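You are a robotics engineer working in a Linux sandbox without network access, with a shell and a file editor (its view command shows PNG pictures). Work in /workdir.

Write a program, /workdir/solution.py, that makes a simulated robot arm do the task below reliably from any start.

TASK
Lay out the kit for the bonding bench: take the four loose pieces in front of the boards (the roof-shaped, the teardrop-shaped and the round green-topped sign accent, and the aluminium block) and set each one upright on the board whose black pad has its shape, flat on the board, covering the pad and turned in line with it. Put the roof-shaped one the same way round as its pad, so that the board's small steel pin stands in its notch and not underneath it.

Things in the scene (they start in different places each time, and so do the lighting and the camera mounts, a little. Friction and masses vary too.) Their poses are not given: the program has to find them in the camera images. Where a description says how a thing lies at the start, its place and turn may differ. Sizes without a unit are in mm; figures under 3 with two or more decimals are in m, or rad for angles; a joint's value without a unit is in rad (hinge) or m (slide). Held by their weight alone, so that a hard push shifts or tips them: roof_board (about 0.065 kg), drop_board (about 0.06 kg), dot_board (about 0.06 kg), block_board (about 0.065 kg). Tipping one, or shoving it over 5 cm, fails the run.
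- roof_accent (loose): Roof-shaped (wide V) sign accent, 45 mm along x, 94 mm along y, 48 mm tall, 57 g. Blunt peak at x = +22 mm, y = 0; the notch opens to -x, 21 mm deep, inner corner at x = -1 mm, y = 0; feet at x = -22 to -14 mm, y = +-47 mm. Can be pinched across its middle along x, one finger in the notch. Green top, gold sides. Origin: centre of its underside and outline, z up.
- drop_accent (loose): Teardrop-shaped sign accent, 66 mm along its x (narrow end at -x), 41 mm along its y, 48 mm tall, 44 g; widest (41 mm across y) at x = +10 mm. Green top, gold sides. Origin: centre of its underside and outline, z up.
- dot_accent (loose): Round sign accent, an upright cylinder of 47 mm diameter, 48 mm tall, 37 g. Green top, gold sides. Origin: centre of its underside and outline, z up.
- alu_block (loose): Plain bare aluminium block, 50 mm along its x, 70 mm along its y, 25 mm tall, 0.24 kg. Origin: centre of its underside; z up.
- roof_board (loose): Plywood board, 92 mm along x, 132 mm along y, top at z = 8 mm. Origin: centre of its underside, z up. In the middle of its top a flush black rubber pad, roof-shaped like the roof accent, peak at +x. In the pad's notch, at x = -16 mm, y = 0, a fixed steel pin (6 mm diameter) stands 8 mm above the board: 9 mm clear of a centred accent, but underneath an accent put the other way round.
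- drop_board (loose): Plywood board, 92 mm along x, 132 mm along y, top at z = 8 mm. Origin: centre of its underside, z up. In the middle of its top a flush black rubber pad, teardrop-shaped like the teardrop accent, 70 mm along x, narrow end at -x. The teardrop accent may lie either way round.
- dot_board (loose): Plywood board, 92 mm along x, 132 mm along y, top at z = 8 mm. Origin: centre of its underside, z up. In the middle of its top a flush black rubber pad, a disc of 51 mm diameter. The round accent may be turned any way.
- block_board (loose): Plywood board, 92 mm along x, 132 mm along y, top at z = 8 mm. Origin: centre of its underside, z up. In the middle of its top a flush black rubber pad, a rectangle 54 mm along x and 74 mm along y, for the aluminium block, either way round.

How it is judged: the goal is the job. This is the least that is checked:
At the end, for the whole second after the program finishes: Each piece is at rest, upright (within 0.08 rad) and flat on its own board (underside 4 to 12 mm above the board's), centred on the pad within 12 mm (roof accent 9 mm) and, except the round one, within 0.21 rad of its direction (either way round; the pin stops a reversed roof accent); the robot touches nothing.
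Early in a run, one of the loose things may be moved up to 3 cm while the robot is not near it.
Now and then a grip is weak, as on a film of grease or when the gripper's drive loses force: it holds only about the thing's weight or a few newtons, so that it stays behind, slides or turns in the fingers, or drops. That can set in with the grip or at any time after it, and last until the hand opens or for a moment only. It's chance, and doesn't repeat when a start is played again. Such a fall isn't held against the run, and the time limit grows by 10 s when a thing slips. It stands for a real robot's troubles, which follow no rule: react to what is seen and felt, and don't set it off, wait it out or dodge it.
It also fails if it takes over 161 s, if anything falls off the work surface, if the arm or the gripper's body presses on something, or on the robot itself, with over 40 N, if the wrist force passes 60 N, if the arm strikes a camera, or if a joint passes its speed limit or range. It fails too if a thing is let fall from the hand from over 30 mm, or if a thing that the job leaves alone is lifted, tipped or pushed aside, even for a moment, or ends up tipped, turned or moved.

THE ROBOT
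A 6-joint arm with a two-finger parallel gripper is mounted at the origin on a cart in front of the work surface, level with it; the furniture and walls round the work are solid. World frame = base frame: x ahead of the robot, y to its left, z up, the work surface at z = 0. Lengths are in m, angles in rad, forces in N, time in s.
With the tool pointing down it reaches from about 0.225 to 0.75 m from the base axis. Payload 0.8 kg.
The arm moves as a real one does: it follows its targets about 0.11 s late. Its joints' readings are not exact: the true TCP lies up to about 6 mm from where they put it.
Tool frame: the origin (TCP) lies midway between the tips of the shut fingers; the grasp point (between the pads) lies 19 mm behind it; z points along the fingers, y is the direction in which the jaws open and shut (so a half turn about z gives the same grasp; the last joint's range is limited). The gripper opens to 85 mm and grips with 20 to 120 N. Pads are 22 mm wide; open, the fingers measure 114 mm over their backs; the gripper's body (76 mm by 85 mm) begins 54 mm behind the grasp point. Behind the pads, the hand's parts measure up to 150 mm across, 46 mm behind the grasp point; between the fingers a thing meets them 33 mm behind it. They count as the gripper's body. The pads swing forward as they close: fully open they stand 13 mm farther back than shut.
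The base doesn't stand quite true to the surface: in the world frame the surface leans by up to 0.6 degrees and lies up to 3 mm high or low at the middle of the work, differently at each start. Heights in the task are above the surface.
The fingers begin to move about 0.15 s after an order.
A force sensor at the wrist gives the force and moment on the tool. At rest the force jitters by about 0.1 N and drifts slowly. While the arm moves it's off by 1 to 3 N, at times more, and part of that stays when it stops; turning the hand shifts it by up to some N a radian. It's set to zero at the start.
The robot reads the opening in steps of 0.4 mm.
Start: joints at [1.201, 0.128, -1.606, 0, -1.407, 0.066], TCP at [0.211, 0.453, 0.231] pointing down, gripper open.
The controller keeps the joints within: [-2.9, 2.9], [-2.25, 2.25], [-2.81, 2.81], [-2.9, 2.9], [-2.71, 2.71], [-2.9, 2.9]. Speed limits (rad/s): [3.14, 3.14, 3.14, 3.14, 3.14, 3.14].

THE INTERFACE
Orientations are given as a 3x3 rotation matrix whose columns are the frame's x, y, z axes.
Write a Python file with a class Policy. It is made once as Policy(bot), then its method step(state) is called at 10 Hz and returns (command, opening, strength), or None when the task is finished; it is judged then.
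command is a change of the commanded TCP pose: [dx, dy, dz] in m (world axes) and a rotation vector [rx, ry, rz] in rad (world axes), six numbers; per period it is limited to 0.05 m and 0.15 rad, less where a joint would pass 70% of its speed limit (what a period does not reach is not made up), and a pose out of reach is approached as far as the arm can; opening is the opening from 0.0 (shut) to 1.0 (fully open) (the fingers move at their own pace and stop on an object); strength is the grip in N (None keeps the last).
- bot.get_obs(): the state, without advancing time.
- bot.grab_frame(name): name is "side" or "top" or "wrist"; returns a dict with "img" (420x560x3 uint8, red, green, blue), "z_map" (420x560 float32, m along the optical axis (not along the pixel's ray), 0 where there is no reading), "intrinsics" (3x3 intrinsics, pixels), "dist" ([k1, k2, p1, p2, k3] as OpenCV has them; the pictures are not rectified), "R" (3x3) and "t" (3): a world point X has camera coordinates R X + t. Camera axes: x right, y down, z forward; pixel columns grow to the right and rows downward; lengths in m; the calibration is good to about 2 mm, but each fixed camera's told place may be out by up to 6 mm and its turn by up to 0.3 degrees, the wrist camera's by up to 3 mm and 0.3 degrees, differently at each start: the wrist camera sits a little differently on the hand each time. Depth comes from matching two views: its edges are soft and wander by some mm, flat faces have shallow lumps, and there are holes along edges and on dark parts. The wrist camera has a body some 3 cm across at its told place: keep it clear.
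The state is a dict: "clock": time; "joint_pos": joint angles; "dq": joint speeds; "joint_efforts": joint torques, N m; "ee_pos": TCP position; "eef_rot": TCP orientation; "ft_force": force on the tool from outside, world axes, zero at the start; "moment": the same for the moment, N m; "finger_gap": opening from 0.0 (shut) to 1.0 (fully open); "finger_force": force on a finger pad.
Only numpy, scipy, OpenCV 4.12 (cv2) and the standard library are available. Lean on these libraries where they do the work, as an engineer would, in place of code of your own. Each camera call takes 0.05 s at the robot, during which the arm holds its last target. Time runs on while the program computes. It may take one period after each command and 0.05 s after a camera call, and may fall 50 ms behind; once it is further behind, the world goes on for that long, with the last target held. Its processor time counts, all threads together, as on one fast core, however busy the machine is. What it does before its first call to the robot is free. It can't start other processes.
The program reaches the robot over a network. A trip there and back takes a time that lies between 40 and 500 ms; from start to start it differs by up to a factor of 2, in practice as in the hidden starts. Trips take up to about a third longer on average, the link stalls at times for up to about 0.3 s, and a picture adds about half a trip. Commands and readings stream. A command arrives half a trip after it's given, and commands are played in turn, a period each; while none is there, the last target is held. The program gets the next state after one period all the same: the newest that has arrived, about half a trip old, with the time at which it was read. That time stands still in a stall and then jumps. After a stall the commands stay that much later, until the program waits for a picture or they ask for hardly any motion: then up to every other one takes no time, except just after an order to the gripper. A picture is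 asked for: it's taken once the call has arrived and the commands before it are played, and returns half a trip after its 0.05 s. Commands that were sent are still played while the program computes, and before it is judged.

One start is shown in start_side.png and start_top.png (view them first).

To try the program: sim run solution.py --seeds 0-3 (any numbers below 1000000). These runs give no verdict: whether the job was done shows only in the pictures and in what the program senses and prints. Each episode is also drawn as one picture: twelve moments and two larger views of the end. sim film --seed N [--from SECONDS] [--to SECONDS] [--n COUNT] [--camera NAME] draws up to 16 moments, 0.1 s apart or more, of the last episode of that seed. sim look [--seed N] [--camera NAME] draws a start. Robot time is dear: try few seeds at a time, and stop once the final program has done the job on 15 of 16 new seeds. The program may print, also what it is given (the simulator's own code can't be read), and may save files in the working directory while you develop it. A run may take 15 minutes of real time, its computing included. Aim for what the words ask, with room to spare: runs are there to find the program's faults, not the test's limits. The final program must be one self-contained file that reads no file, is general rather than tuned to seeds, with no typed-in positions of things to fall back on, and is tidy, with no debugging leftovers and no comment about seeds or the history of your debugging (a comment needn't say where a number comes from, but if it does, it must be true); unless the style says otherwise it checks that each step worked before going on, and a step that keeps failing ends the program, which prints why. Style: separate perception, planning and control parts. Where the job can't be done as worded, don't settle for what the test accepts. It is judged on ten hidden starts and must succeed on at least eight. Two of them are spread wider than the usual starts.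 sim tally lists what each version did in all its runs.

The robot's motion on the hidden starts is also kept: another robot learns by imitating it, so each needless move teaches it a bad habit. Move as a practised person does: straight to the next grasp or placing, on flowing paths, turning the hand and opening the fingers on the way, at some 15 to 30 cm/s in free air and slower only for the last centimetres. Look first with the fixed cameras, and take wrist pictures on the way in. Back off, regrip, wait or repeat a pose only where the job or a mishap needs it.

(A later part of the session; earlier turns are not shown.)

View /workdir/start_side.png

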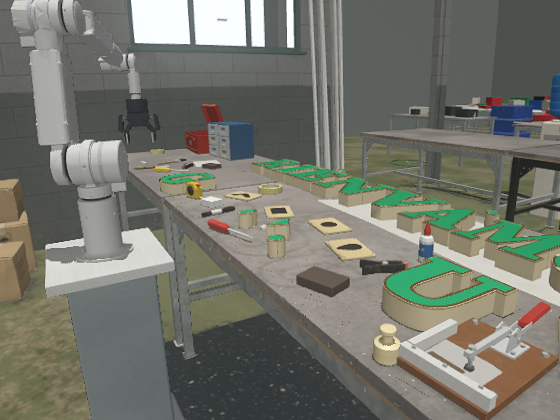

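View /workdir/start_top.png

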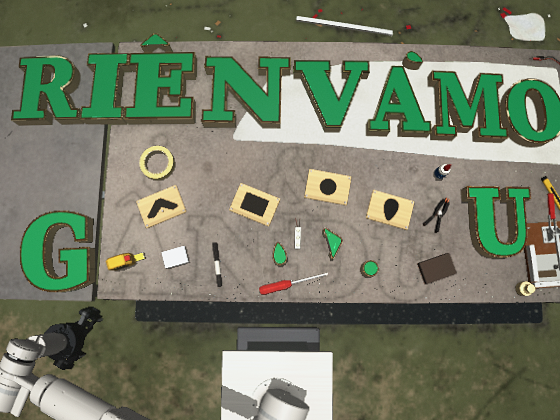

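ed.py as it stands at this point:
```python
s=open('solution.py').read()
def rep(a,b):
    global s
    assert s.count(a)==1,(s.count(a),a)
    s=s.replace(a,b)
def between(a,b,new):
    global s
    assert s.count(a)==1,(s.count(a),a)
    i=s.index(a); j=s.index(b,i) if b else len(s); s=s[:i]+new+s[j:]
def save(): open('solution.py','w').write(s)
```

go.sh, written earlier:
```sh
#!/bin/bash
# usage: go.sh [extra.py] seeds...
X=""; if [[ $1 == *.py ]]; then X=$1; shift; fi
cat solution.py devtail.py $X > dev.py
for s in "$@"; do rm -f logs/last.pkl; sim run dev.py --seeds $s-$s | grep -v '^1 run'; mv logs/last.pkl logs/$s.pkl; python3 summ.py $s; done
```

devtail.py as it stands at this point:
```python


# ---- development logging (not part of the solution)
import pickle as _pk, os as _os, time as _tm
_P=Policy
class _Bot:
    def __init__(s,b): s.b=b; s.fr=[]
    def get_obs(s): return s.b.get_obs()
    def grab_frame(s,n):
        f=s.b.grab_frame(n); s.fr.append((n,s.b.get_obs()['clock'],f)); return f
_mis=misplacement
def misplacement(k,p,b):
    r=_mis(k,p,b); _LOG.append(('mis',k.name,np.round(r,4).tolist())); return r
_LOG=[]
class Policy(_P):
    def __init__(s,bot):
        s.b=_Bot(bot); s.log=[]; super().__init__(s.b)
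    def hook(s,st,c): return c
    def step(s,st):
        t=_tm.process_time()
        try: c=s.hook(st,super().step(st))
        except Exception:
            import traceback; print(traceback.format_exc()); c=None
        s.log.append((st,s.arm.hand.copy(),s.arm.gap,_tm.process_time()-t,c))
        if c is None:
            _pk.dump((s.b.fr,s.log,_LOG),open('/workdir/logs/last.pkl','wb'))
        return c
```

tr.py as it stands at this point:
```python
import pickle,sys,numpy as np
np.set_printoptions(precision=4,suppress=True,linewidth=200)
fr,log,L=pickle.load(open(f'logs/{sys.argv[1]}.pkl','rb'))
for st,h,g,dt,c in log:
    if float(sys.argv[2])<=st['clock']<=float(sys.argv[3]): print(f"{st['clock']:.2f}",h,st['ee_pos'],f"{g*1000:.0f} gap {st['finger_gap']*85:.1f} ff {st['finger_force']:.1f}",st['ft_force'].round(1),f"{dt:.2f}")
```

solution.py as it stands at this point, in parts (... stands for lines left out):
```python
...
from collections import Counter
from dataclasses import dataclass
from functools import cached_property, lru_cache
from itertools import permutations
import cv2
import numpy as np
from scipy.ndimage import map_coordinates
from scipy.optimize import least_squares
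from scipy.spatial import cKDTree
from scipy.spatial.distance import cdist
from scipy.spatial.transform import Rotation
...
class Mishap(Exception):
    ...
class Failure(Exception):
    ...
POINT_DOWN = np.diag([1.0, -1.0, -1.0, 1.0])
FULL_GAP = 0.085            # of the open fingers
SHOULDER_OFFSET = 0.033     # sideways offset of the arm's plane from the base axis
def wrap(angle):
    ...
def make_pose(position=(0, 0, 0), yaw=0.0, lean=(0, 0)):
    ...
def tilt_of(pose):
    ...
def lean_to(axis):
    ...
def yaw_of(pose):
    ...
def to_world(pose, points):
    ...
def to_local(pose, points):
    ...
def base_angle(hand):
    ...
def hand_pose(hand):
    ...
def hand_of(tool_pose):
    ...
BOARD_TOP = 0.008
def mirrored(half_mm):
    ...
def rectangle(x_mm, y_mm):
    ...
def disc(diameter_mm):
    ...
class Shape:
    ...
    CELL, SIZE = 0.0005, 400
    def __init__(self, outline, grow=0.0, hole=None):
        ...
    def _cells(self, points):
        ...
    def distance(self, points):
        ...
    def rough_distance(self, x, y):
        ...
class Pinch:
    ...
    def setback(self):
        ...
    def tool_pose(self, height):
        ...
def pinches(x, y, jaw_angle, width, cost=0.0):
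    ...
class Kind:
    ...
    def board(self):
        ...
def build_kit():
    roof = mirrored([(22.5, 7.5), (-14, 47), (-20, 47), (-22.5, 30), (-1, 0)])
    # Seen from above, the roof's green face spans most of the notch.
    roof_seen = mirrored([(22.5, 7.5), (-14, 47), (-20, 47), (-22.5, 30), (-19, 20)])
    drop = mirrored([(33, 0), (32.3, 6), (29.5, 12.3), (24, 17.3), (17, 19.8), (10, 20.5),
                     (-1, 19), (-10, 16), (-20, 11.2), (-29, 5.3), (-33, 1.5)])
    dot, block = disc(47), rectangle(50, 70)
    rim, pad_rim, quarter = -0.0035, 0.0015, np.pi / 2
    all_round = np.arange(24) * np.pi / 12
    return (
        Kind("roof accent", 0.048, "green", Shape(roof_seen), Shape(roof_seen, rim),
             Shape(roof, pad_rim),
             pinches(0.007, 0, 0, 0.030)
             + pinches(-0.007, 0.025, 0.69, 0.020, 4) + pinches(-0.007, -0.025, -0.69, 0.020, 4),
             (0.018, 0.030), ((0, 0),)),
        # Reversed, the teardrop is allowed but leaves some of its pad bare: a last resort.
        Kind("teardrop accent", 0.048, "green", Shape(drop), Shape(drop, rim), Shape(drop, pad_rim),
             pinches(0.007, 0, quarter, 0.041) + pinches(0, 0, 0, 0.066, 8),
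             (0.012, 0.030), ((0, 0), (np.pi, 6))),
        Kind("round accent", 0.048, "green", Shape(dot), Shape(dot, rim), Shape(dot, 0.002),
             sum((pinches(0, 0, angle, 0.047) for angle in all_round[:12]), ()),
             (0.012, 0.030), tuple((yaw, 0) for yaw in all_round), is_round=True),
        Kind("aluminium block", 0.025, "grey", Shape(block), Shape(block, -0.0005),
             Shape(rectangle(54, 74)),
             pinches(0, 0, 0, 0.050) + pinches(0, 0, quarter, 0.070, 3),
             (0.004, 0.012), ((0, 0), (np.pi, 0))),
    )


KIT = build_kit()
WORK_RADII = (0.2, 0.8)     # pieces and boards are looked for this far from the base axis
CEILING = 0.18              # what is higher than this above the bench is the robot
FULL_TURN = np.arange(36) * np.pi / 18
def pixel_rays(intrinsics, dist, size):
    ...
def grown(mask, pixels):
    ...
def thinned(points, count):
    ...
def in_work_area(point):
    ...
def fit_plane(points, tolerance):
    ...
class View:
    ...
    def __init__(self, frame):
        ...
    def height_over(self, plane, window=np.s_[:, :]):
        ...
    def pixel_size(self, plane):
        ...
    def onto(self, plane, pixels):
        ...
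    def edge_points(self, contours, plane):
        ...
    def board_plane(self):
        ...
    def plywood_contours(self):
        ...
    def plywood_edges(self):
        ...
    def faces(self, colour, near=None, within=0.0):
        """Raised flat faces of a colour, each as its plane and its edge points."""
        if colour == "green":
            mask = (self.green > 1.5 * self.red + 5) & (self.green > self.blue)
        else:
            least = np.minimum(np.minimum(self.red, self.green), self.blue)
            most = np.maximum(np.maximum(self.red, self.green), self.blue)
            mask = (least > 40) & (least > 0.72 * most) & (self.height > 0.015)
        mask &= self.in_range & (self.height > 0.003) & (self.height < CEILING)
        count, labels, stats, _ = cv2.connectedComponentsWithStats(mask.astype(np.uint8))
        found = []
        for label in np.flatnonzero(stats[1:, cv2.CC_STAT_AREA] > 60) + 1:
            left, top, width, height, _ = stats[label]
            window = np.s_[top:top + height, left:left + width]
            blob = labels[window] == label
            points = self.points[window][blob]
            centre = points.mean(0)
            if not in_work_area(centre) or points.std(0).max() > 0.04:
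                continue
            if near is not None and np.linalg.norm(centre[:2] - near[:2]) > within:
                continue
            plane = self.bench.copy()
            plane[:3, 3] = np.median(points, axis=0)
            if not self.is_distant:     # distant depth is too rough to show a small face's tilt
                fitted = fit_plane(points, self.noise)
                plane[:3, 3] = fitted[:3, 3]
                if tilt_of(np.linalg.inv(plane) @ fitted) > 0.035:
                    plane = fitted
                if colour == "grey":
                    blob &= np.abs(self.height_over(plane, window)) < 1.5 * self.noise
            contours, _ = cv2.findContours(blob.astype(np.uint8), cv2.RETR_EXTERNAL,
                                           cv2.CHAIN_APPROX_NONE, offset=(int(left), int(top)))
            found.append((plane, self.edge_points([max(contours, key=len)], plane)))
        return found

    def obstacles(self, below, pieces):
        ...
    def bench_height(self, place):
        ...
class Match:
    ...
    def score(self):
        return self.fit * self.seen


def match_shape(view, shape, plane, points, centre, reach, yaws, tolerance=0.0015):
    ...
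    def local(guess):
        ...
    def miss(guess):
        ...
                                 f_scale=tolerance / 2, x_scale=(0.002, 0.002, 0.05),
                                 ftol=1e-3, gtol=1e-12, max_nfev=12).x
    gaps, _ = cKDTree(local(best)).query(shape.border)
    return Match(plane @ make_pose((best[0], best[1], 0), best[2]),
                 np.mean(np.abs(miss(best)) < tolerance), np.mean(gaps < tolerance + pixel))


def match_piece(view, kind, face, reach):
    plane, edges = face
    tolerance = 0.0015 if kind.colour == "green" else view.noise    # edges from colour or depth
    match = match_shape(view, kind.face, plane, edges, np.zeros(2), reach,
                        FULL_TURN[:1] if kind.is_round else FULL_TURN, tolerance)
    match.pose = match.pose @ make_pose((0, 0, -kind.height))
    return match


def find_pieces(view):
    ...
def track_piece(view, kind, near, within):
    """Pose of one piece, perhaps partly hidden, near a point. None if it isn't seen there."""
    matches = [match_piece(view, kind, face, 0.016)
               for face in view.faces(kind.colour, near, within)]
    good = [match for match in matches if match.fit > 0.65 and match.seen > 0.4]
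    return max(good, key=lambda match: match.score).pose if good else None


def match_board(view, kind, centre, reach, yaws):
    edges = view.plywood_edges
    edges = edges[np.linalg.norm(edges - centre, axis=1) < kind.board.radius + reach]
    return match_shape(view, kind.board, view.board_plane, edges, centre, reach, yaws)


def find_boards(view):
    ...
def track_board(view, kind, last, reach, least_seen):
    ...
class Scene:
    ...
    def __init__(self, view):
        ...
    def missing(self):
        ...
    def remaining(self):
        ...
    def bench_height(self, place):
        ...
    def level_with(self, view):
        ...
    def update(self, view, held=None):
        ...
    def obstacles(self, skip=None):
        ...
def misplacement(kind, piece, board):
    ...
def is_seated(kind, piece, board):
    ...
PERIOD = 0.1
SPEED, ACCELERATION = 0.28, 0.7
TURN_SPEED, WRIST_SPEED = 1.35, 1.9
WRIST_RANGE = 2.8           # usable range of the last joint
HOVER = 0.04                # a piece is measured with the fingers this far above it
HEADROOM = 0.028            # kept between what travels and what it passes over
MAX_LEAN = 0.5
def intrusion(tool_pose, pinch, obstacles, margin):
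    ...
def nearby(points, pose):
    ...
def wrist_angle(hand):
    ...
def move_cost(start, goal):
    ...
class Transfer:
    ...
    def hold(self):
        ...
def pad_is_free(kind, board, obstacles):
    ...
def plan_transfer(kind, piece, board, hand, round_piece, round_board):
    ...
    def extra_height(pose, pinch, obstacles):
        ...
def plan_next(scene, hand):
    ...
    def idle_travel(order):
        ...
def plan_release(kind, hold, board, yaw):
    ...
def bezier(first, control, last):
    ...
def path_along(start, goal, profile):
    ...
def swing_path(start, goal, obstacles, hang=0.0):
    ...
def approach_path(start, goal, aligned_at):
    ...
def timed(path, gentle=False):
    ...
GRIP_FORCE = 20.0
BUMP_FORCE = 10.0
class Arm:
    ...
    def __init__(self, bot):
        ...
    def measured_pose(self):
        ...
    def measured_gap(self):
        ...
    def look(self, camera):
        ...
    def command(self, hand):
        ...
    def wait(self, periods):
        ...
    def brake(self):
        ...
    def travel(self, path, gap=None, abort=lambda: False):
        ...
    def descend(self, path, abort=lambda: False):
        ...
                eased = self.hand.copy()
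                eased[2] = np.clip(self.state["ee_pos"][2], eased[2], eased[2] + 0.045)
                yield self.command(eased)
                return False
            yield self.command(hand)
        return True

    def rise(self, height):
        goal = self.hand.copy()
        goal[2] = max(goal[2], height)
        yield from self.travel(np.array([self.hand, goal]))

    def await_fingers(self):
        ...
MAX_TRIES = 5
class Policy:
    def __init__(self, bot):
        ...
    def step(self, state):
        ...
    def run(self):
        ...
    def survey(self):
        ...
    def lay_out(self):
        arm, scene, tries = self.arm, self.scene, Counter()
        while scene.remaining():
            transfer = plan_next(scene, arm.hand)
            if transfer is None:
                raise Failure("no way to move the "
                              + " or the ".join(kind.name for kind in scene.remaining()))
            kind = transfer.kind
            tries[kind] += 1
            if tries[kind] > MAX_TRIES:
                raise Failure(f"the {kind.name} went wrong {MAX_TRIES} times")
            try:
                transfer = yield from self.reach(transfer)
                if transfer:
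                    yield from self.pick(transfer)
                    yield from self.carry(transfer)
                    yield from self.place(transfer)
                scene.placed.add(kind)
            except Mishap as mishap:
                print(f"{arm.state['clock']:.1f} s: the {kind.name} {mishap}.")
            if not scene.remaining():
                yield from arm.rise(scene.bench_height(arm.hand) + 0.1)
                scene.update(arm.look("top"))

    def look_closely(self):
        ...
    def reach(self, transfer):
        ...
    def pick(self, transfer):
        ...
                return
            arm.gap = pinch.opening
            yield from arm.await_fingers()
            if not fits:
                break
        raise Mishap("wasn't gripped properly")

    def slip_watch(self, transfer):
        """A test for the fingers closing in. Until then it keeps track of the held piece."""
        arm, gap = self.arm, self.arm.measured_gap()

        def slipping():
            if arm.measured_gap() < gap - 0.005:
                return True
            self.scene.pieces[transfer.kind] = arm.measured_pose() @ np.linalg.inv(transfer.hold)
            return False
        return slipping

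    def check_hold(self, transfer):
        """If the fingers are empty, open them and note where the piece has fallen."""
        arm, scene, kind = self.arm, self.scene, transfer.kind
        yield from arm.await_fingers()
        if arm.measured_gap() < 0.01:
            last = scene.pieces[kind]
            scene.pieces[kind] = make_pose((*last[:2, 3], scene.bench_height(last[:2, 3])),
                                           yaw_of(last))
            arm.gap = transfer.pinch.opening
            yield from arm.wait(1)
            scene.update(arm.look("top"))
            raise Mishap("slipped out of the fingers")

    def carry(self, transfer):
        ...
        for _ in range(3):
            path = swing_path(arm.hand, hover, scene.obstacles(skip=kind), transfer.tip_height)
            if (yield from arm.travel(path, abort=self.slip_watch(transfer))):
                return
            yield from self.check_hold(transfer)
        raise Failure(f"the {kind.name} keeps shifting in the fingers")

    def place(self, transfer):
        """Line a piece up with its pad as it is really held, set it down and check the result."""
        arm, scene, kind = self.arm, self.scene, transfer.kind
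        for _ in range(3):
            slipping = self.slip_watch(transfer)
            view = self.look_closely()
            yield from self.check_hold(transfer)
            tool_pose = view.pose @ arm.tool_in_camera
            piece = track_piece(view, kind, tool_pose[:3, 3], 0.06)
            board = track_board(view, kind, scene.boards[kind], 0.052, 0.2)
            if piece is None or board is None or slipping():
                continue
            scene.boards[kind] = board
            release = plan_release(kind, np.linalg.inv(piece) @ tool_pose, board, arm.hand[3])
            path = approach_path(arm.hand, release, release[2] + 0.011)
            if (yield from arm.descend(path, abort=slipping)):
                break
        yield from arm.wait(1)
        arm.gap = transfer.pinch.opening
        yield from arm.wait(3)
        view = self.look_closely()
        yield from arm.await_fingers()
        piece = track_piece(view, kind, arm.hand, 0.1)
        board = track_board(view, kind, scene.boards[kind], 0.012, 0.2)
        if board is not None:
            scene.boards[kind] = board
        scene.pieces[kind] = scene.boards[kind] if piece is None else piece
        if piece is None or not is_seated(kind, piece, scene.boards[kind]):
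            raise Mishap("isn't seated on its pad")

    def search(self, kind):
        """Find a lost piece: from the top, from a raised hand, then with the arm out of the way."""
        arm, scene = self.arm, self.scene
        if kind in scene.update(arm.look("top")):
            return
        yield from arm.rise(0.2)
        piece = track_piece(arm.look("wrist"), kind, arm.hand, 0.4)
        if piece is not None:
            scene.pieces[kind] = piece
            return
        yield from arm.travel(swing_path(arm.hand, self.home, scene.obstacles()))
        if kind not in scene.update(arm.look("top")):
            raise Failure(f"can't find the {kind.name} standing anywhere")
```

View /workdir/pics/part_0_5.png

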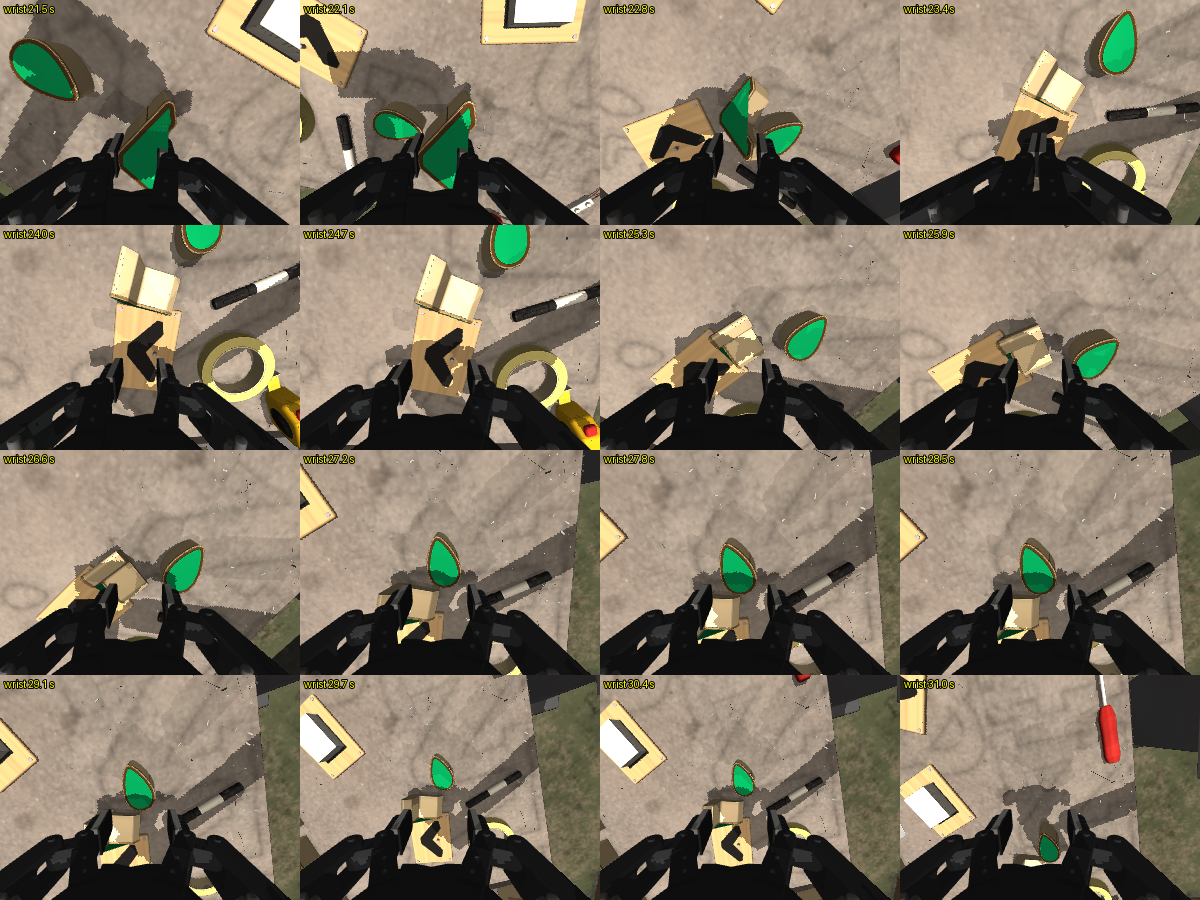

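```bash
cd /workdir; python3 - <<'E'
from ed import *
rep("        return self.fit * self.seen\n","        return self.fit ** 2 * self.seen\n")
between("def match_piece","def match_board",'''def identify_pieces(view, colour, reach, near=None, within=0.0):
    """Each face of a colour as (kind, match), for the kind of piece that it is most like."""
    tolerance = 0.0015 if colour == "green" else view.noise     # edges from colour or from depth
    for plane, edges in view.faces(colour, near, within):
        matches = {kind: match_shape(view, kind.face, plane, edges, np.zeros(2), reach,
                                     FULL_TURN[:1] if kind.is_round else FULL_TURN, tolerance)
                   for kind in KIT if kind.colour == colour}
        kind = max(matches, key=lambda k: matches[k].score)
        matches[kind].pose = matches[kind].pose @ make_pose((0, 0, -kind.height))
        yield kind, matches[kind]


def find_pieces(view):
    """Poses of the pieces whose top faces are in full view."""
    best = {}
    for colour in ("green", "grey"):
        for kind, match in identify_pieces(view, colour, 0.004):
            if match.score > (best[kind].score if kind in best else 0.65):
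                best[kind] = match
    return {kind: match.pose for kind, match in best.items()}


def track_piece(view, kind, near, within):
    """Pose of one piece, perhaps partly hidden, near a point. None if it isn't seen there."""
    good = [match for found, match in identify_pieces(view, kind.colour, 0.016, near, within)
            if found is kind and match.fit > 0.68 and match.seen > 0.45]
    return max(good, key=lambda match: match.score).pose if good else None


''')
save()
s=open('devtail.py').read()
s=s.replace("def __init__(s,b): s.b=b; s.fr=[]","def __init__(s,b): s.b=b; s.f=open('/workdir/logs/last.pkl','wb',buffering=0)")
s=s.replace("s.fr.append((n,s.b.get_obs()['clock'],f))","_pk.dump(('f',(n,s.b.get_obs()['clock'],f)),s.f)")
s=s.replace("""        s.log.append((st,s.arm.hand.copy(),s.arm.gap,_tm.process_time()-t,c))
        if c is None:
            _pk.dump((s.b.fr,s.log,_LOG),open('/workdir/logs/last.pkl','wb'))
""","""        _pk.dump(('s',(st,s.arm.hand.copy(),s.arm.gap,_tm.process_time()-t,c)),s.b.f)
        while _LOG: _pk.dump(('l',_LOG.pop(0)),s.b.f)
""")
open('devtail.py','w').write(s)
open('conv.py','w').write('''import pickle,sys
f=open('logs/last.pkl','rb'); d={'f':[],'s':[],'l':[]}
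try:
    while 1: k,v=pickle.load(f); d[k].append(v)
except EOFError: pass
pickle.dump((d['f'],d['s'],d['l']),open(f'logs/{sys.argv[1]}.pkl','wb'))
''')
s=open('go.sh').read().replace("mv logs/last.pkl logs/$s.pkl","python3 conv.py $s"); open('go.sh','w').write(s)
E
cat > t_id.py <<'E'
import pickle,numpy as np,solution as S,sys,collections
st=collections.defaultdict(list); 
for s in sys.argv[1:]:
    fr,log,L=pickle.load(open(f'logs/{s}.pkl','rb'))
    sc=S.Scene(S.View(fr[1][2]))
    for n,c,f in fr[2:]:
        if n!='wrist': continue
        v=S.View(f); tcp=v.pose[:3,3]+v.pose[:3,:3]@[-.01,.03,.159]
        for col in('green','grey'):
            for k,m in S.identify_pieces(v,col,.016,tcp,.4):
                d=np.linalg.norm(m.pose[:2,3]-tcp[:2]); held=abs(m.pose[2,3]-tcp[2])<.035
                dd=min(np.linalg.norm(m.pose[:2,3]-p[k][:2,3]) for p in(sc.pieces,sc.boards))
                if d<.025 and m.score>.2: st[k.name,held].append((m.fit,m.seen))
                elif m.fit>.68 and m.seen>.45 and dd>.045: print('false?',s,c,k.name,m.fit,m.seen,dd)
        for k in S.KIT:
            if np.linalg.norm(sc.boards[k][:2,3]-tcp[:2])<.03:
                last=np.linalg.inv(v.board_plane)@sc.boards[k]
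                m=S.match_board(v,k,last[:2,3],.052,S.yaw_of(last)+np.linspace(-.52,.52,11)); st[k.name+' board',0].append((m.fit,m.seen))
for k,v in sorted(st.items()): print(k,len(v),np.min(v,0).round(2),np.median(v,0).round(2))
E
python3 t_id.py 0 1 2 3 4 8 9 10 15
```

```text
false? 3 24.5833 aluminium block 0.7534246575342466 0.46835443037974683 0.1999959948629422
('aluminium block', np.False_) 9 [1. 1.] [1. 1.]
('aluminium block', np.True_) 18 [0.92 0.82] [1. 1.]
('aluminium block board', 0) 18 [0.45 0.32] [0.59 0.38]
('roof accent', np.False_) 10 [0.9  0.88] [0.94 0.99]
('roof accent', np.True_) 18 [0.79 0.63] [0.9  0.72]
('roof accent board', 0) 17 [0.35 0.3 ] [0.63 0.45]
('round accent', np.False_) 10 [0.85 1.  ] [1. 1.]
('round accent', np.True_) 18 [0.7  0.97] [0.83 1.  ]
('round accent board', 0) 18 [0.46 0.37] [0.65 0.53]
('teardrop accent', np.False_) 9 [1. 1.] [1. 1.]
('teardrop accent', np.True_) 18 [1.   0.87] [1. 1.]
('teardrop accent board', 0) 18 [0.45 0.37] [0.59 0.49]
```

```bash
cd /workdir; cat > t_res.py <<'E'
import pickle,numpy as np,solution as S,cv2
ims={k:np.full((600,600,3),255,np.uint8) for k in S.KIT}; res={k:[] for k in S.KIT}
for s in (0,1,2,3,4,8,9,10,15):
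    fr,log,L=pickle.load(open(f'logs/{s}.pkl','rb'))
    for n,c,f in fr[2:]:
        if n!='wrist': continue
        v=S.View(f); tcp=v.pose[:3,3]+v.pose[:3,:3]@[-.01,.03,.159]
        if s==3 and abs(c-24.58)<.1:
            print([(m.pose[:3,3],S.tilt_of(m.pose),m.fit,m.seen) for k,m in S.identify_pieces(v,'grey',.016)]); ex=cv2.resize(f['img'][...,::-1],(1200,600))
        for col in('green','grey'):
            for (pl,e),(k,m) in zip(v.faces(col,tcp,.03),S.identify_pieces(v,col,.016,tcp,.03)):
                if m.score<.3: continue
                l=S.to_local(m.pose,S.to_world(pl,np.insert(e,2,0,axis=1)))[:,:2]
                res[k].append(np.median(k.face.distance(l)+v.pixel_size(pl)/2))
                for p in l: cv2.circle(ims[k],(int(300+p[0]*6000),int(300-p[1]*6000)),0,(200,0,0))
for k in S.KIT:
    print(k.name,np.percentile(res[k],[5,50,95])*1000)
    for p in k.face.border: cv2.circle(ims[k],(int(300+p[0]*6000),int(300-p[1]*6000)),2,(0,0,255),-1)
a=list(ims.values()); cv2.imwrite('m.png',np.vstack([np.hstack(a[:2]),np.hstack(a[2:]),ex]))
E
python3 t_res.py
```

View /workdir/m.png

```text
[(array([ 0.43174575, -0.44482724, -0.00244478]), 0.021157683935011364, np.float64(0.7534246575342466), np.float64(0.46835443037974683)), (array([ 0.31910619, -0.08972766, -0.0006521 ]), 0.34711923837092545, np.float64(0.7142857142857143), np.float64(0.11392405063291139)), (array([ 0.46728985, -0.33227246,  0.11489608]), 1.5538611731749972, np.float64(0.6288659793814433), np.float64(0.189873417721519)), (array([ 0.48043239, -0.21600123,  0.10228104]), 1.5619202210295842, np.float64(0.5462184873949579), np.float64(0.189873417721519)), (array([ 0.53094137, -0.26471182,  0.08153101]), 1.4331170480392585, np.float64(0.2318840579710145), np.float64(0.3291139240506329)), (array([ 0.47123657, -0.23248796,  0.09122856]), 0.8867777194551747, np.float64(0.1), np.float64(0.13924050632911392)), (array([ 0.44633714, -0.20676439,  0.1300396 ]), 0.29930417517756563, np.float64(0.88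), np.float64(0.0379746835443038)), (array([ 0.50506766, -0.30353037,  0.12146573]), 0.3504918429740474, np.float64(0.6031746031746031), np.float64(0.05063291139240506))]
roof accent [-0.62357331 -0.50639581 -0.41320082]
teardrop accent [-0.46448844 -0.39473153 -0.23776353]
round accent [-1.162837   -1.009016   -0.86515261]
aluminium block [-0.58542214 -0.39893789 -0.00305866]
```

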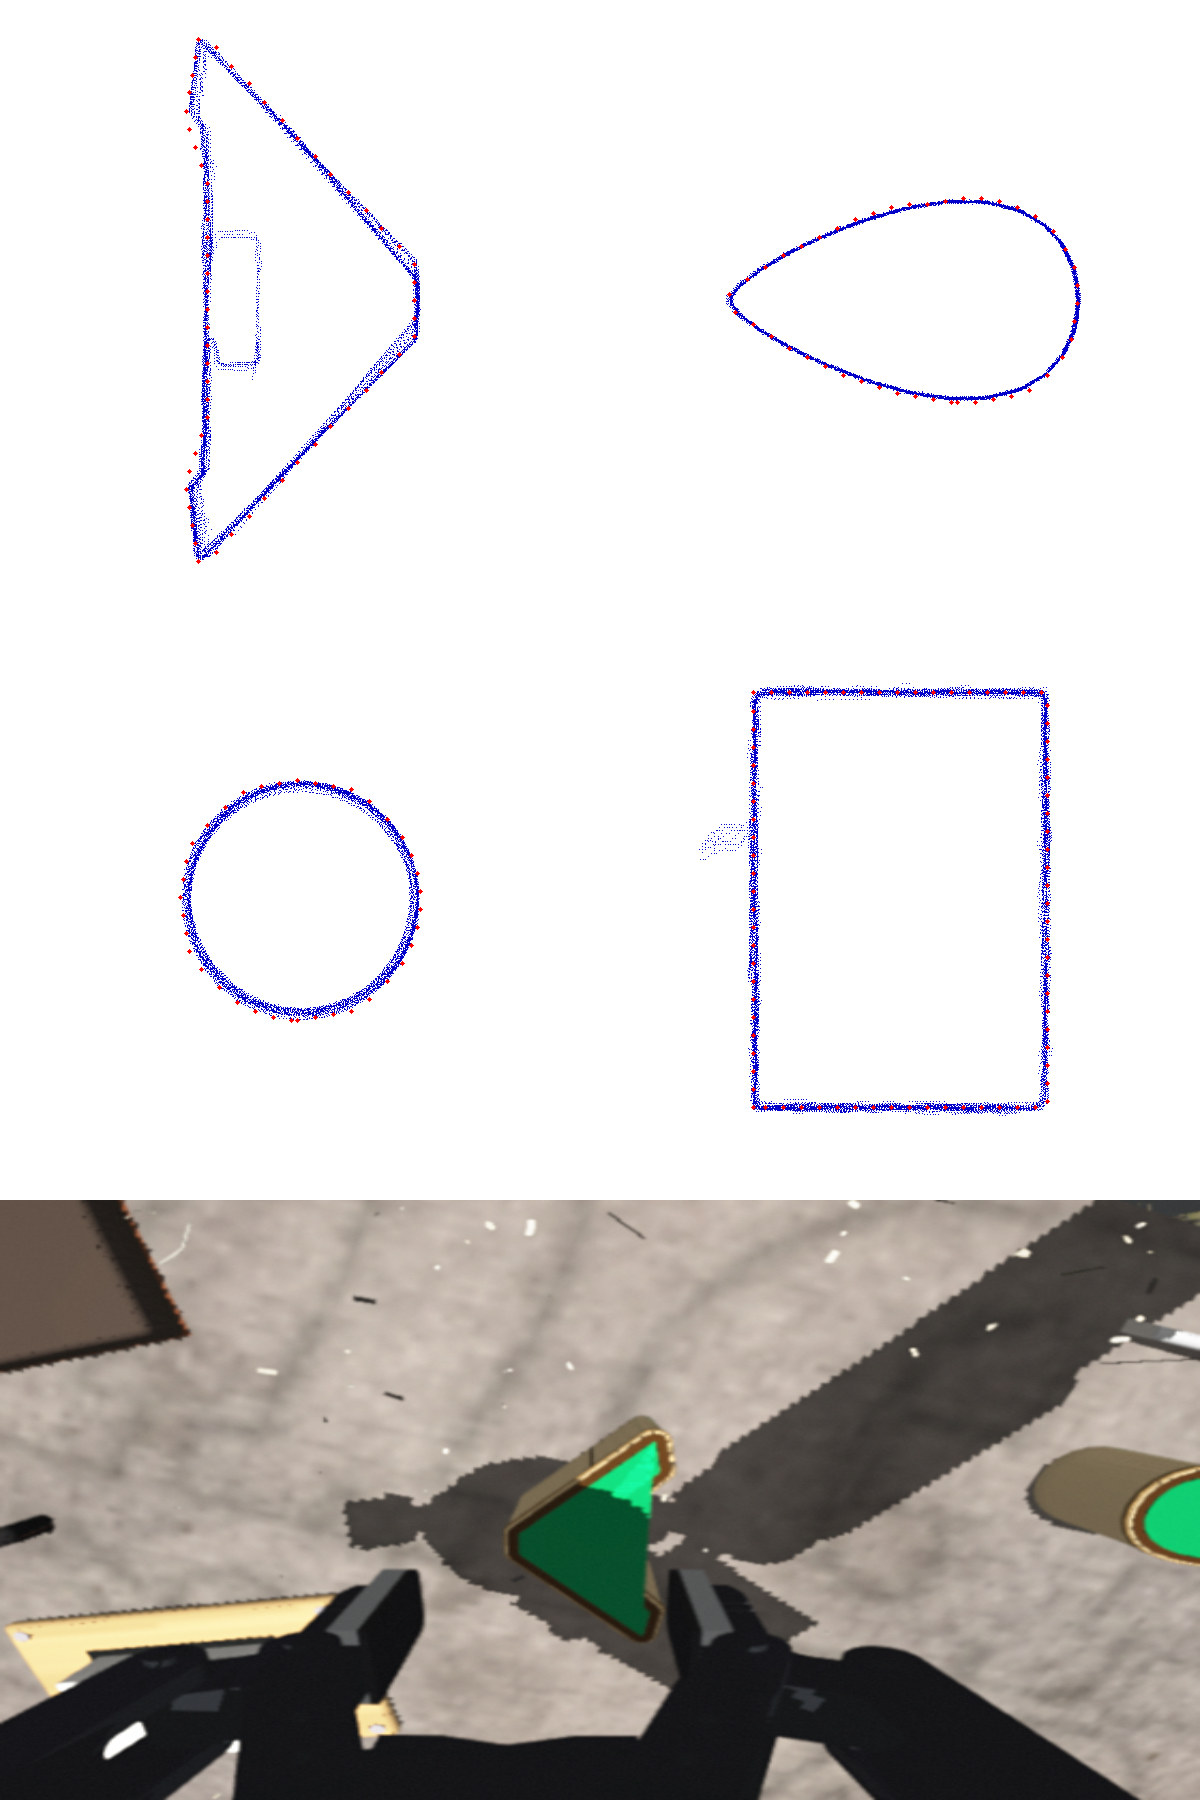

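```bash
cd /workdir; python3 - <<'E'
from ed import *
rep("rim, pad_rim, quarter = -0.0035,","rim, pad_rim, quarter = -0.004,")
rep("    dot, block = disc(47), rectangle(50, 70)","    dot, block = disc(46.5), rectangle(50, 70)")
rep("Shape(block, -0.0005),","Shape(block, -0.0008),")
rep("least > 0.72 * most","least > 0.78 * most")
rep('''def track_piece(view, kind, near, within):
    """Pose of one piece, perhaps partly hidden, near a point. None if it isn't seen there."""
''','''def track_piece(view, kind, near, within, held=False):
    """Pose of one piece, perhaps partly hidden, near a point. None if it isn't seen there."""
    least_fit, least_seen = (0.6, 0.4) if held else (0.78, 0.6)
''')
rep("match.fit > 0.68 and match.seen > 0.45","match.fit > least_fit and match.seen > least_seen")
rep("tool_pose[:3, 3], 0.06)","tool_pose[:3, 3], 0.05, held=True)")
rep("track_piece(view, kind, arm.hand, 0.1)","track_piece(view, kind, arm.hand, 0.05, held=True)")
save()
import pickle,numpy as np,solution as S,cv2
r=[]
for s in (0,1,2,3,4,8,9,10,15):
    fr,log,L=pickle.load(open(f'logs/{s}.pkl','rb'))
    for n,c,f in fr[1:]:
        v=S.View(f); k=S.KIT[3]
        p=S.track_piece(v,k,np.zeros(3),2)
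        if p is None: continue
        l=S.to_local(p,v.points.reshape(-1,3)); m=(k.body.distance(l[:,:2])<-.004)&(abs(l[:,2]-.025)<.004)
        im=f['img'].reshape(-1,3)[m].astype(float); r.append((np.percentile(im.min(1)/im.max(1),2),np.percentile(im.min(1),2)))
print(len(r),np.min(r,0))
E
python3 t_id.py 0 1 2 3 4 8 9 10 15; python3 t_top.py | cut -c1-10,50-260
cat > inj_slide.py <<'E'
# fault injection: the first release plan of every piece is 18 mm too low, as after a late slide
_pr=plan_release; _seen=Counter()
def plan_release(kind,hold,board,yaw):
    h=_pr(kind,hold,board,yaw); _seen[kind]+=1
    if _seen[kind]==2: h[2]-=min(.018,kind.pinches[0].setback+kind.tip_heights[0])
    return h
E
cat > inj_pinch.py <<'E'
# force the fallback pinches
for _k in KIT:
    _p=tuple(p for p in _k.pinches if p.cost>=3) or tuple(p for p in _k.pinches if p.cost>0)
    object.__setattr__(_k,'pinches',_p)
E
./go.sh inj_slide.py 6;  ./go.sh inj_pinch.py 7
```

```text
73 [ 0.84444444 90.44      ]
false? 3 24.5833 round accent 0.9848484848484849 0.4594594594594595 0.29575220381636963
('aluminium block', np.False_) 9 [0.99 1.  ] [1. 1.]
('aluminium block', np.True_) 18 [0.92 0.82] [1. 1.]
('aluminium block board', 0) 18 [0.45 0.32] [0.59 0.38]
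('roof accent', np.False_) 10 [0.98 0.93] [0.98 1.  ]
('roof accent', np.True_) 18 [0.81 0.64] [0.94 0.75]
('roof accent board', 0) 17 [0.35 0.3 ] [0.63 0.45]
('round accent', np.False_) 10 [1. 1.] [1. 1.]
('round accent', np.True_) 18 [1. 1.] [1. 1.]
('round accent board', 0) 18 [0.46 0.37] [0.65 0.54]
('teardrop accent', np.False_) 9 [1. 1.] [1. 1.]
('teardrop accent', np.True_) 18 [1.   0.89] [1. 1.]
('teardrop accent board', 0) 18 [0.45 0.37] [0.59 0.49]
seed 6: ran (36.55 s, 0.82 s of it while the program computed)
  peaks (forces smoothed over 0.04 s; joint_speed as a share of its limit): {'wrist_N': 53.89, 'joint_speed': 0.34}
  printed:
    All four pieces are on their pads.
seed 6 drawn, picture: /workdir/pics/film_29_6.png
   seat(last seen): teard 3.9mm 0.04 | roof 2.0mm 0.01 | round 0.2mm 0.00 | alumi 1.6mm 0.08
   pics 19 cpu 0.18 grips [(4, 63, 21), (13, 72, 11), (21, 52, 26), (29, 69, 20)] force jumps [] q6 2.3
seed 7: ran (32.27 s, 0.38 s of it while the program computed)
  peaks (forces smoothed over 0.04 s; joint_speed as a share of its limit): {'wrist_N': 6.54, 'joint_speed': 0.38}
  printed:
    All four pieces are on their pads.
seed 7 drawn, picture: /workdir/pics/film_30_7.png
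   seat(last seen): alumi 2.7mm 0.01 | roof 0.6mm 0.00 | teard 1.5mm 0.02 | round 1.4mm 0.00
   pics 19 cpu 0.21 grips [(4, 85, 11), (11, 85, 19), (19, 59, 14), (26, 42, 22)] force jumps [(12.5, 7)] q6 2.11
Traceback (most recent call last):
  File "/workdir/t_top.py", line 22, in <module>
    sco={c:[[round(float(S.match_piece(v,kd,fc,.004).score),2) for kd in S.KIT if kd.colour==c] for fc in v.faces(c)] for c in('green','grey')}
                         ^^^^^^^^^^^^^
AttributeError: module 'solution' has no attribute 'match_piece'. Did you mean: 'match_shape'?
```

```bash
cd /workdir; python3 - <<'E'
import pickle,numpy as np
fr,log,L=pickle.load(open('logs/6.pkl','rb'))
last=0
for st,h,g,dt,c in log:
    if st['ft_force'][2]>7 : print(f"{st['clock']:.2f} cmd z {h[2]:.4f} z {st['ee_pos'][2]:.4f} r {np.hypot(*h[:2]):.2f} g {g*1000:.0f} gap {st['finger_gap']*85:.1f} ff {st['finger_force']:.1f}",st['ft_force'].round(1))
E
python3 tr.py 6 7.5 10.3; python3 tr.py 7 11.9 13.2 | cut -c1-5,58-
```

```text
8.60 cmd z 0.0132 z 0.0282 r 0.67 g 63 gap 40.2 ff 22.2 [ 1.3 -3.9 11. ]
8.72 cmd z 0.0132 z 0.0280 r 0.67 g 63 gap 40.2 ff 24.2 [-7.  -4.6 35.9]
8.80 cmd z 0.0132 z 0.0279 r 0.67 g 63 gap 40.2 ff 25.3 [-10.3  -4.   44.5]
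8.91 cmd z 0.0165 z 0.0273 r 0.67 g 63 gap 40.2 ff 26.3 [-12.6  -4.1  50.3]
16.88 cmd z 0.0117 z 0.0188 r 0.72 g 72 gap 49.2 ff 24.3 [-6.4  1.3 11.7]
16.98 cmd z 0.0150 z 0.0188 r 0.72 g 72 gap 49.2 ff 25.0 [-8.8  1.1 17.6]
25.35 cmd z 0.0159 z 0.0344 r 0.64 g 52 gap 30.0 ff 19.7 [-10.   -2.7  31.7]
25.41 cmd z 0.0159 z 0.0342 r 0.64 g 52 gap 30.0 ff 20.5 [-12.6  -2.3  40.2]
25.54 cmd z 0.0159 z 0.0313 r 0.64 g 52 gap 30.0 ff 23.2 [-14.   -3.5  44.1]
25.65 cmd z 0.0191 z 0.0297 r 0.64 g 52 gap 30.0 ff 24.9 [-13.5  -3.2  45.4]
32.83 cmd z 0.0139 z 0.0296 r 0.67 g 69 gap 44.9 ff 23.3 [-8.3 -3.8 25.2]
32.92 cmd z 0.0139 z 0.0294 r 0.67 g 69 gap 44.9 ff 25.1 [-12.6  -6.5  45.3]
33.02 cmd z 0.0139 z 0.0289 r 0.67 g 69 gap 44.9 ff 25.8 [-13.   -6.8  52.2]
33.15 cmd z 0.0169 z 0.0282 r 0.67 g 69 gap 44.9 ff 26.1 [-14.1  -8.3  50.3]
7.90 [ 0.6642 -0.0046  0.0436 -0.1667 -0.0009  0.0039] [ 0.6615 -0.0041  0.0585] 0 gap 40.2 ff 20.5 [ 2.7 -4.9 -0.3] 0.00
7.94 [ 0.6657 -0.0043  0.0318 -0.167  -0.0008  0.0037] [ 0.6616 -0.0041  0.0585] 0 gap 40.2 ff 20.5 [ 2.8 -4.8 -0.3] 0.00
8.09 [ 0.6659 -0.0043  0.0238 -0.1671 -0.0007  0.0036] [ 0.6615 -0.0044  0.0579] 0 gap 40.2 ff 20.5 [ 2.7 -4.9 -0.4] 0.00
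8.22 [ 0.6659 -0.0043  0.0183 -0.1671 -0.0007  0.0036] [ 0.6617 -0.0046  0.0563] 0 gap 40.2 ff 20.5 [ 2.7 -5.  -0.2] 0.00
8.29 [ 0.6659 -0.0043  0.0148 -0.1671 -0.0007  0.0036] [ 0.6624 -0.0046  0.0531] 0 gap 40.2 ff 20.5 [ 2.2 -5.  -0.2] 0.00
8.38 [ 0.6659 -0.0043  0.0132 -0.1671 -0.0007  0.0036] [ 0.6643 -0.0045  0.0451] 0 gap 40.2 ff 20.5 [ 1.8 -5.5  0.2] 0.00
8.47 [ 0.6659 -0.0043  0.0132 -0.1671 -0.0007  0.0036] [ 0.6654 -0.0045  0.0352] 0 gap 40.2 ff 20.5 [ 2.7 -4.2 -1.2] 0.00
8.60 [ 0.6659 -0.0043  0.0132 -0.1671 -0.0007  0.0036] [ 0.6663 -0.0044  0.0282] 63 gap 40.2 ff 22.2 [ 1.3 -3.9 11. ] 0.00
8.72 [ 0.6659 -0.0043  0.0132 -0.1671 -0.0007  0.0036] [ 0.6686 -0.0046  0.028 ] 63 gap 40.2 ff 24.2 [-7.  -4.6 35.9] 0.00
8.80 [ 0.6659 -0.0043  0.0132 -0.1671 -0.0007  0.0036] [ 0.6701 -0.0047  0.0279] 63 gap 40.2 ff 25.3 [-10.3  -4.   44.5] 0.00
8.91 [ 0.6659 -0.0043  0.0165 -0.1671 -0.0007  0.0036] [ 0.6713 -0.0048  0.0273] 63 gap 40.2 ff 26.3 [-12.6  -4.1  50.3] 0.12
9.57 [ 0.6659 -0.0043  0.0262 -0.1671 -0.0007  0.0036] [ 0.6659 -0.0044  0.0132] 63 gap 62.8 ff 0.0 [ 3.1 -5.1  0.1] 0.00
9.68 [ 0.6659 -0.0043  0.0424 -0.1671 -0.0007  0.0036] [ 0.6658 -0.0043  0.0132] 63 gap 62.8 ff 0.0 [ 2.9 -5.2  0.1] 0.00
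9.77 [ 0.6659 -0.0043  0.064  -0.1671 -0.0007  0.0036] [ 0.6658 -0.0043  0.0132] 63 gap 62.8 ff 0.0 [ 2.9 -5.2  0. ] 0.00
9.82 [ 0.6656 -0.0048  0.0815 -0.1661 -0.0007  0.0036] [ 0.6658 -0.0043  0.0131] 63 gap 62.8 ff 0.0 [ 3.1 -5.3  0.1] 0.00
9.98 [ 0.6605 -0.0135  0.0932 -0.1486 -0.0007  0.0036] [ 0.6646 -0.0042  0.0166] 63 gap 62.8 ff 0.0 [ 2.5 -4.8 -1.4] 0.00
10.09 [ 0.6503 -0.0309  0.1    -0.1135 -0.0008  0.0037] [ 0.6654 -0.0041  0.0257] 63 gap 62.8 ff 0.0 [ 2.4 -4.6  0.2] 0.00
10.20 [ 0.637  -0.0535  0.1029 -0.068  -0.0008  0.0037] [ 0.6653 -0.004   0.0399] 72 gap 62.8 ff 0.0 [ 2.9 -5.5 -1. ] 0.00
10.28 [ 0.6234 -0.0767  0.1032 -0.0213 -0.0009  0.0038] [ 0.6655 -0.004   0.0548] 72 gap 62.8 ff 0.0 [ 2.8 -5.   0.4] 0.00
11.930.4516 0.2099 0.0319] 0 gap 64.8 ff 22.3 [ 0.9 -1.3 -1.1] 0.00
12.110.4566 0.2034 0.0637] 0 gap 64.8 ff 22.3 [-0.5  1.1  0.1] 0.00
12.200.4648 0.1897 0.0783] 0 gap 64.8 ff 22.3 [0.2 0.3 0.6] 0.00
12.300.4766 0.1682 0.088 ] 0 gap 64.8 ff 22.3 [ 0.3 -0.1 -0.3] 0.00
12.400.4893 0.1443 0.0928] 0 gap 64.8 ff 18.9 [-0.3  0.1 -0.1] 0.00
12.500.5021 0.1199 0.0941] 0 gap 65.2 ff 7.4 [-1.5 -0.3 -0.4] 0.00
12.600.5147 0.0955 0.0941] 0 gap 65.2 ff 7.1 [ 0.5 -1.  -2.3] 0.00
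12.700.5275 0.0712 0.0941] 0 gap 65.2 ff 7.1 [-1.4  0.3 -0.1] 0.00
12.790.5393 0.049  0.0942] 0 gap 65.2 ff 7.1 [-1.2  0.2 -0.1] 0.00
12.900.5532 0.0228 0.0943] 0 gap 65.2 ff 7.1 [-1.3  1.4  0.6] 0.00
12.980.564  0.0026 0.0944] 0 gap 65.2 ff 7.1 [-0.7  1.4  0.4] 0.00
13.10 0.579  -0.0257  0.0945] 0 gap 65.2 ff 7.1 [-0.2  0.6  0.6] 0.00
13.19 0.5908 -0.0479  0.0946] 0 gap 65.2 ff 7.1 [-0.7  0.7 -1.4] 0.00
```

```bash
cd /workdir; python3 - <<'E'
from ed import *
between("    def slip_watch","    def check_hold",'''    def slip_watch(self, transfer, force_change=np.inf):
        """A test for a change in the grip. Until then it keeps track of the held piece."""
        arm = self.arm
        gap, force = arm.measured_gap(), arm.state["finger_force"]

        def slipping():
            if arm.measured_gap() < gap - 0.005:
                return True
            self.scene.pieces[transfer.kind] = arm.measured_pose() @ np.linalg.inv(transfer.hold)
            return abs(arm.state["finger_force"] - force) > force_change
        return slipping

''')
between("    def place(self","    def search",'''    def lower(self, transfer):
        """Line a piece up with its pad as it is really held, and bring it down onto the board."""
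        arm, scene, kind = self.arm, self.scene, transfer.kind
        for _ in range(3):
            slipping = self.slip_watch(transfer, force_change=4.0)
            view = self.look_closely()
            yield from self.check_hold(transfer)
            tool_pose = view.pose @ arm.tool_in_camera
            piece = track_piece(view, kind, tool_pose[:3, 3], 0.05, held=True)
            board = track_board(view, kind, scene.boards[kind], 0.052, 0.2)
            if board is not None:
                scene.boards[kind] = board
            if piece is None or slipping():
                continue
            release = plan_release(kind, np.linalg.inv(piece) @ tool_pose, scene.boards[kind],
                                   arm.hand[3])
            if np.linalg.norm(release[4:]) > MAX_LEAN:
                break
            if (yield from arm.descend(approach_path(arm.hand, release, release[2] + 0.011),
                                       abort=slipping)):
                return
        yield from arm.feel_down(scene.boards[kind][2, 3] + transfer.tip_height)

    def release(self, transfer):
        """Let go, and check the piece against its pad while the fingers open."""
        arm, scene, kind = self.arm, self.scene, transfer.kind
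        yield from arm.wait(1)
        arm.gap = transfer.pinch.opening
        yield from arm.wait(3)
        view = self.look_closely()
        yield from arm.await_fingers()
        piece = track_piece(view, kind, arm.hand, 0.05, held=True)
        board = track_board(view, kind, scene.boards[kind], 0.02, 0.2)
        if board is not None:
            scene.boards[kind] = board
        scene.pieces[kind] = scene.boards[kind] if piece is None else piece
        if piece is None or not is_seated(kind, piece, scene.boards[kind]):
            raise Mishap("isn't seated on its pad")

''')
rep("                    yield from self.place(transfer)\n","                    yield from self.lower(transfer)\n                    yield from self.release(transfer)\n")
rep('''    def rise(self, height):''','''    def feel_down(self, lowest):
        """Creep straight down until something is touched or a height is reached."""
        rest_force = self.state["ft_force"][2]
        while self.hand[2] > lowest and self.state["ft_force"][2] - rest_force < BUMP_FORCE / 3:
            yield self.command(self.hand - [0, 0, 0.0012, 0, 0, 0])

    def rise(self, height):''')
save()
E
sed -i "s/    sco={c.*/    sco=[round(float(m.score),2) for c in('green','grey') for _,m in S.identify_pieces(v,c,.004)]/" t_top.py; python3 t_top.py | cut -c1-3,38-150
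cat > inj_tilt.py <<'E'
# fault injection: first grasp is leaned about the jaw axis (tilt in hand); first release lands on the board's edge
_pr=plan_release; _seen=Counter()
def plan_release(kind,hold,board,yaw):
    _seen[kind]+=1
    if _seen[kind]==2 and kind.name[0] in _EDGE: board=board@make_pose((-.053,0,0))
    return _pr(kind,hold,board,yaw)
_EDGE='ra'
_Q=Policy
class Policy(_Q):
    done=set()
    def pick(s,tr):
        print('pick',tr.kind.name,round(s.arm.state['clock'],1),'tilt',round(tilt_of(s.scene.pieces[tr.kind]),2))
        if tr.kind not in s.done and tr.kind.name[:4] in('tear','roof'):
            s.done.add(tr.kind); T=hand_pose(tr.grasp)@make_pose((0,0,-.022))@make_pose(lean=(0,.3))@make_pose((0,0,.019)); g=hand_of(T)
            yield from s.arm.travel(np.array([s.arm.hand,np.r_[s.arm.hand[:4],g[4:]]])); tr.grasp=g
        yield from super().pick(tr)
E
./go.sh inj_tilt.py 12
```

```text
0 [8, 5.0, 30), (12, 4.3, 41), (12, 1.6, 47), (8, 3.2, 50)] [1.0, 1.0, 1.0, 1.0] [0.006 0.006 0.006 0.006]
1 [8, 4.1, 30), (12, 5.0, 41), (12, 2.7, 47), (5, 4.3, 50)] [1.0, 1.0, 1.0, 1.0] [0.009 0.009 0.009 0.009]
2 [8, 3.5, 30), (12, 2.7, 41), (12, 4.0, 47), (7, 4.6, 50)] [1.0, 1.0, 1.0, 1.0] [0.009 0.009 0.009 0.009]
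3 [8, 4.5, 30), (12, 4.0, 41), (12, 1.9, 47), (4, 3.8, 50)] [1.0, 1.0, 0.97, 0.91] [0.008 0.008 0.008 0.008]
4 [8, 4.6, 30), (22, 4.5, 41), (12, 2.5, 47), (4, 5.1, 50)] [1.0, 1.0, 1.0, 0.94] [0.008 0.008 0.008 0.008]
5 [8, 4.4, 30), (12, 3.4, 41), (12, 3.4, 47), (9, 3.7, 50)] [1.0, 1.0, 1.0, 1.0] [0.008 0.008 0.008 0.008]
6 [8, 4.7, 30), (12, 3.0, 41), (12, 2.5, 47), (11, 5.0, 50)] [1.0, 1.0, 1.0, 0.14, 1.0, 0.06] [0.004 0.004 0.004 0.0
7 [8, 3.7, 30), (12, 3.7, 41), (12, 4.1, 47), (7, 3.2, 50)] [0.86, 1.0, 1.0, 0.89] [0.014 0.014 0.014 0.014]
8 [8, 3.5, 30), (12, 9.8, 41), (12, 2.7, 47), (4, 4.5, 50)] [1.0, 1.0, 1.0, 1.0] [0.005 0.005 0.005 0.005]
9 [8, 4.2, 30), (12, 3.1, 41), (12, 2.3, 47), (7, 4.8, 50)] [1.0, 1.0, 1.0, 0.99] [0.007 0.007 0.007 0.007]
10 18, 5.1, 30), (25, 7.9, 41), (12, 3.2, 47), (4, 2.4, 50)] [1.0, 1.0, 1.0, 1.0] [0.01 0.01 0.01 0.01]
11 18, 5.7, 30), (12, 5.1, 41), (12, 2.7, 47), (7, 2.7, 50)] [1.0, 1.0, 1.0, 1.0] [0.004 0.004 0.004 0.004]
12 18, 4.1, 30), (12, 3.8, 41), (12, 3.8, 47), (8, 5.2, 50)] [1.0, 1.0, 1.0, 1.0] [0.01 0.01 0.01 0.01]
13 18, 3.6, 30), (12, 3.0, 41), (12, 4.4, 47), (6, 1.9, 50)] [0.93, 1.0, 1.0, 1.0] [0.003 0.003 0.003 0.003]
14 18, 4.6, 30), (12, 4.8, 41), (12, 3.5, 47), (9, 3.3, 50)] [1.0, 1.0, 1.0, 1.0] [0.007 0.007 0.007 0.007]
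15 18, 3.2, 30), (12, 4.6, 41), (12, 2.2, 47), (7, 3.7, 50)] [1.0, 0.93, 1.0, 0.77] [0.01 0.01 0.01 0.01]
seed 12: ran (65.78 s, 1.06 s of it while the program computed)
  peaks (forces smoothed over 0.04 s; joint_speed as a share of its limit): {'wrist_N': 11.19, 'joint_speed': 0.7}
  printed:
    pick roof accent 3.3 tilt 0.01
    11.4 s: the roof accent isn't seated on its pad.
    13.0 s: the roof accent can't be gripped as it stands.
    pick teardrop accent 15.1 tilt 0.02
    pick aluminium block 25.0 tilt 0.02
    31.9 s: the aluminium block isn't seated on its pad.
    pick aluminium block 34.3 tilt 0.22
    39.0 s: the aluminium block isn't seated on its pad.
    pick round accent 43.0 tilt 0.01
    49.7 s: the round accent isn't seated on its pad.
    pick round accent 51.2 tilt 0.27
    pick roof accent 58.0 tilt 0.33
    All four pieces are on their pads.
seed 12 drawn, picture: /workdir/pics/film_31_12.png
   seat(last seen): roof 0.5mm 0.01 | teard 2.2mm 0.03 | round 2.0mm 0.00 | alumi 6.2mm 0.00
   pics 33 cpu 0.13 grips [(5, 52, 26), (17, 85, 21), (26, 72, 12), (35, 85, 16), (44, 69, 19), (52, 69, 22), (59, 52, 31)] force jumps [(44.9, 8)] q6 2.51
```

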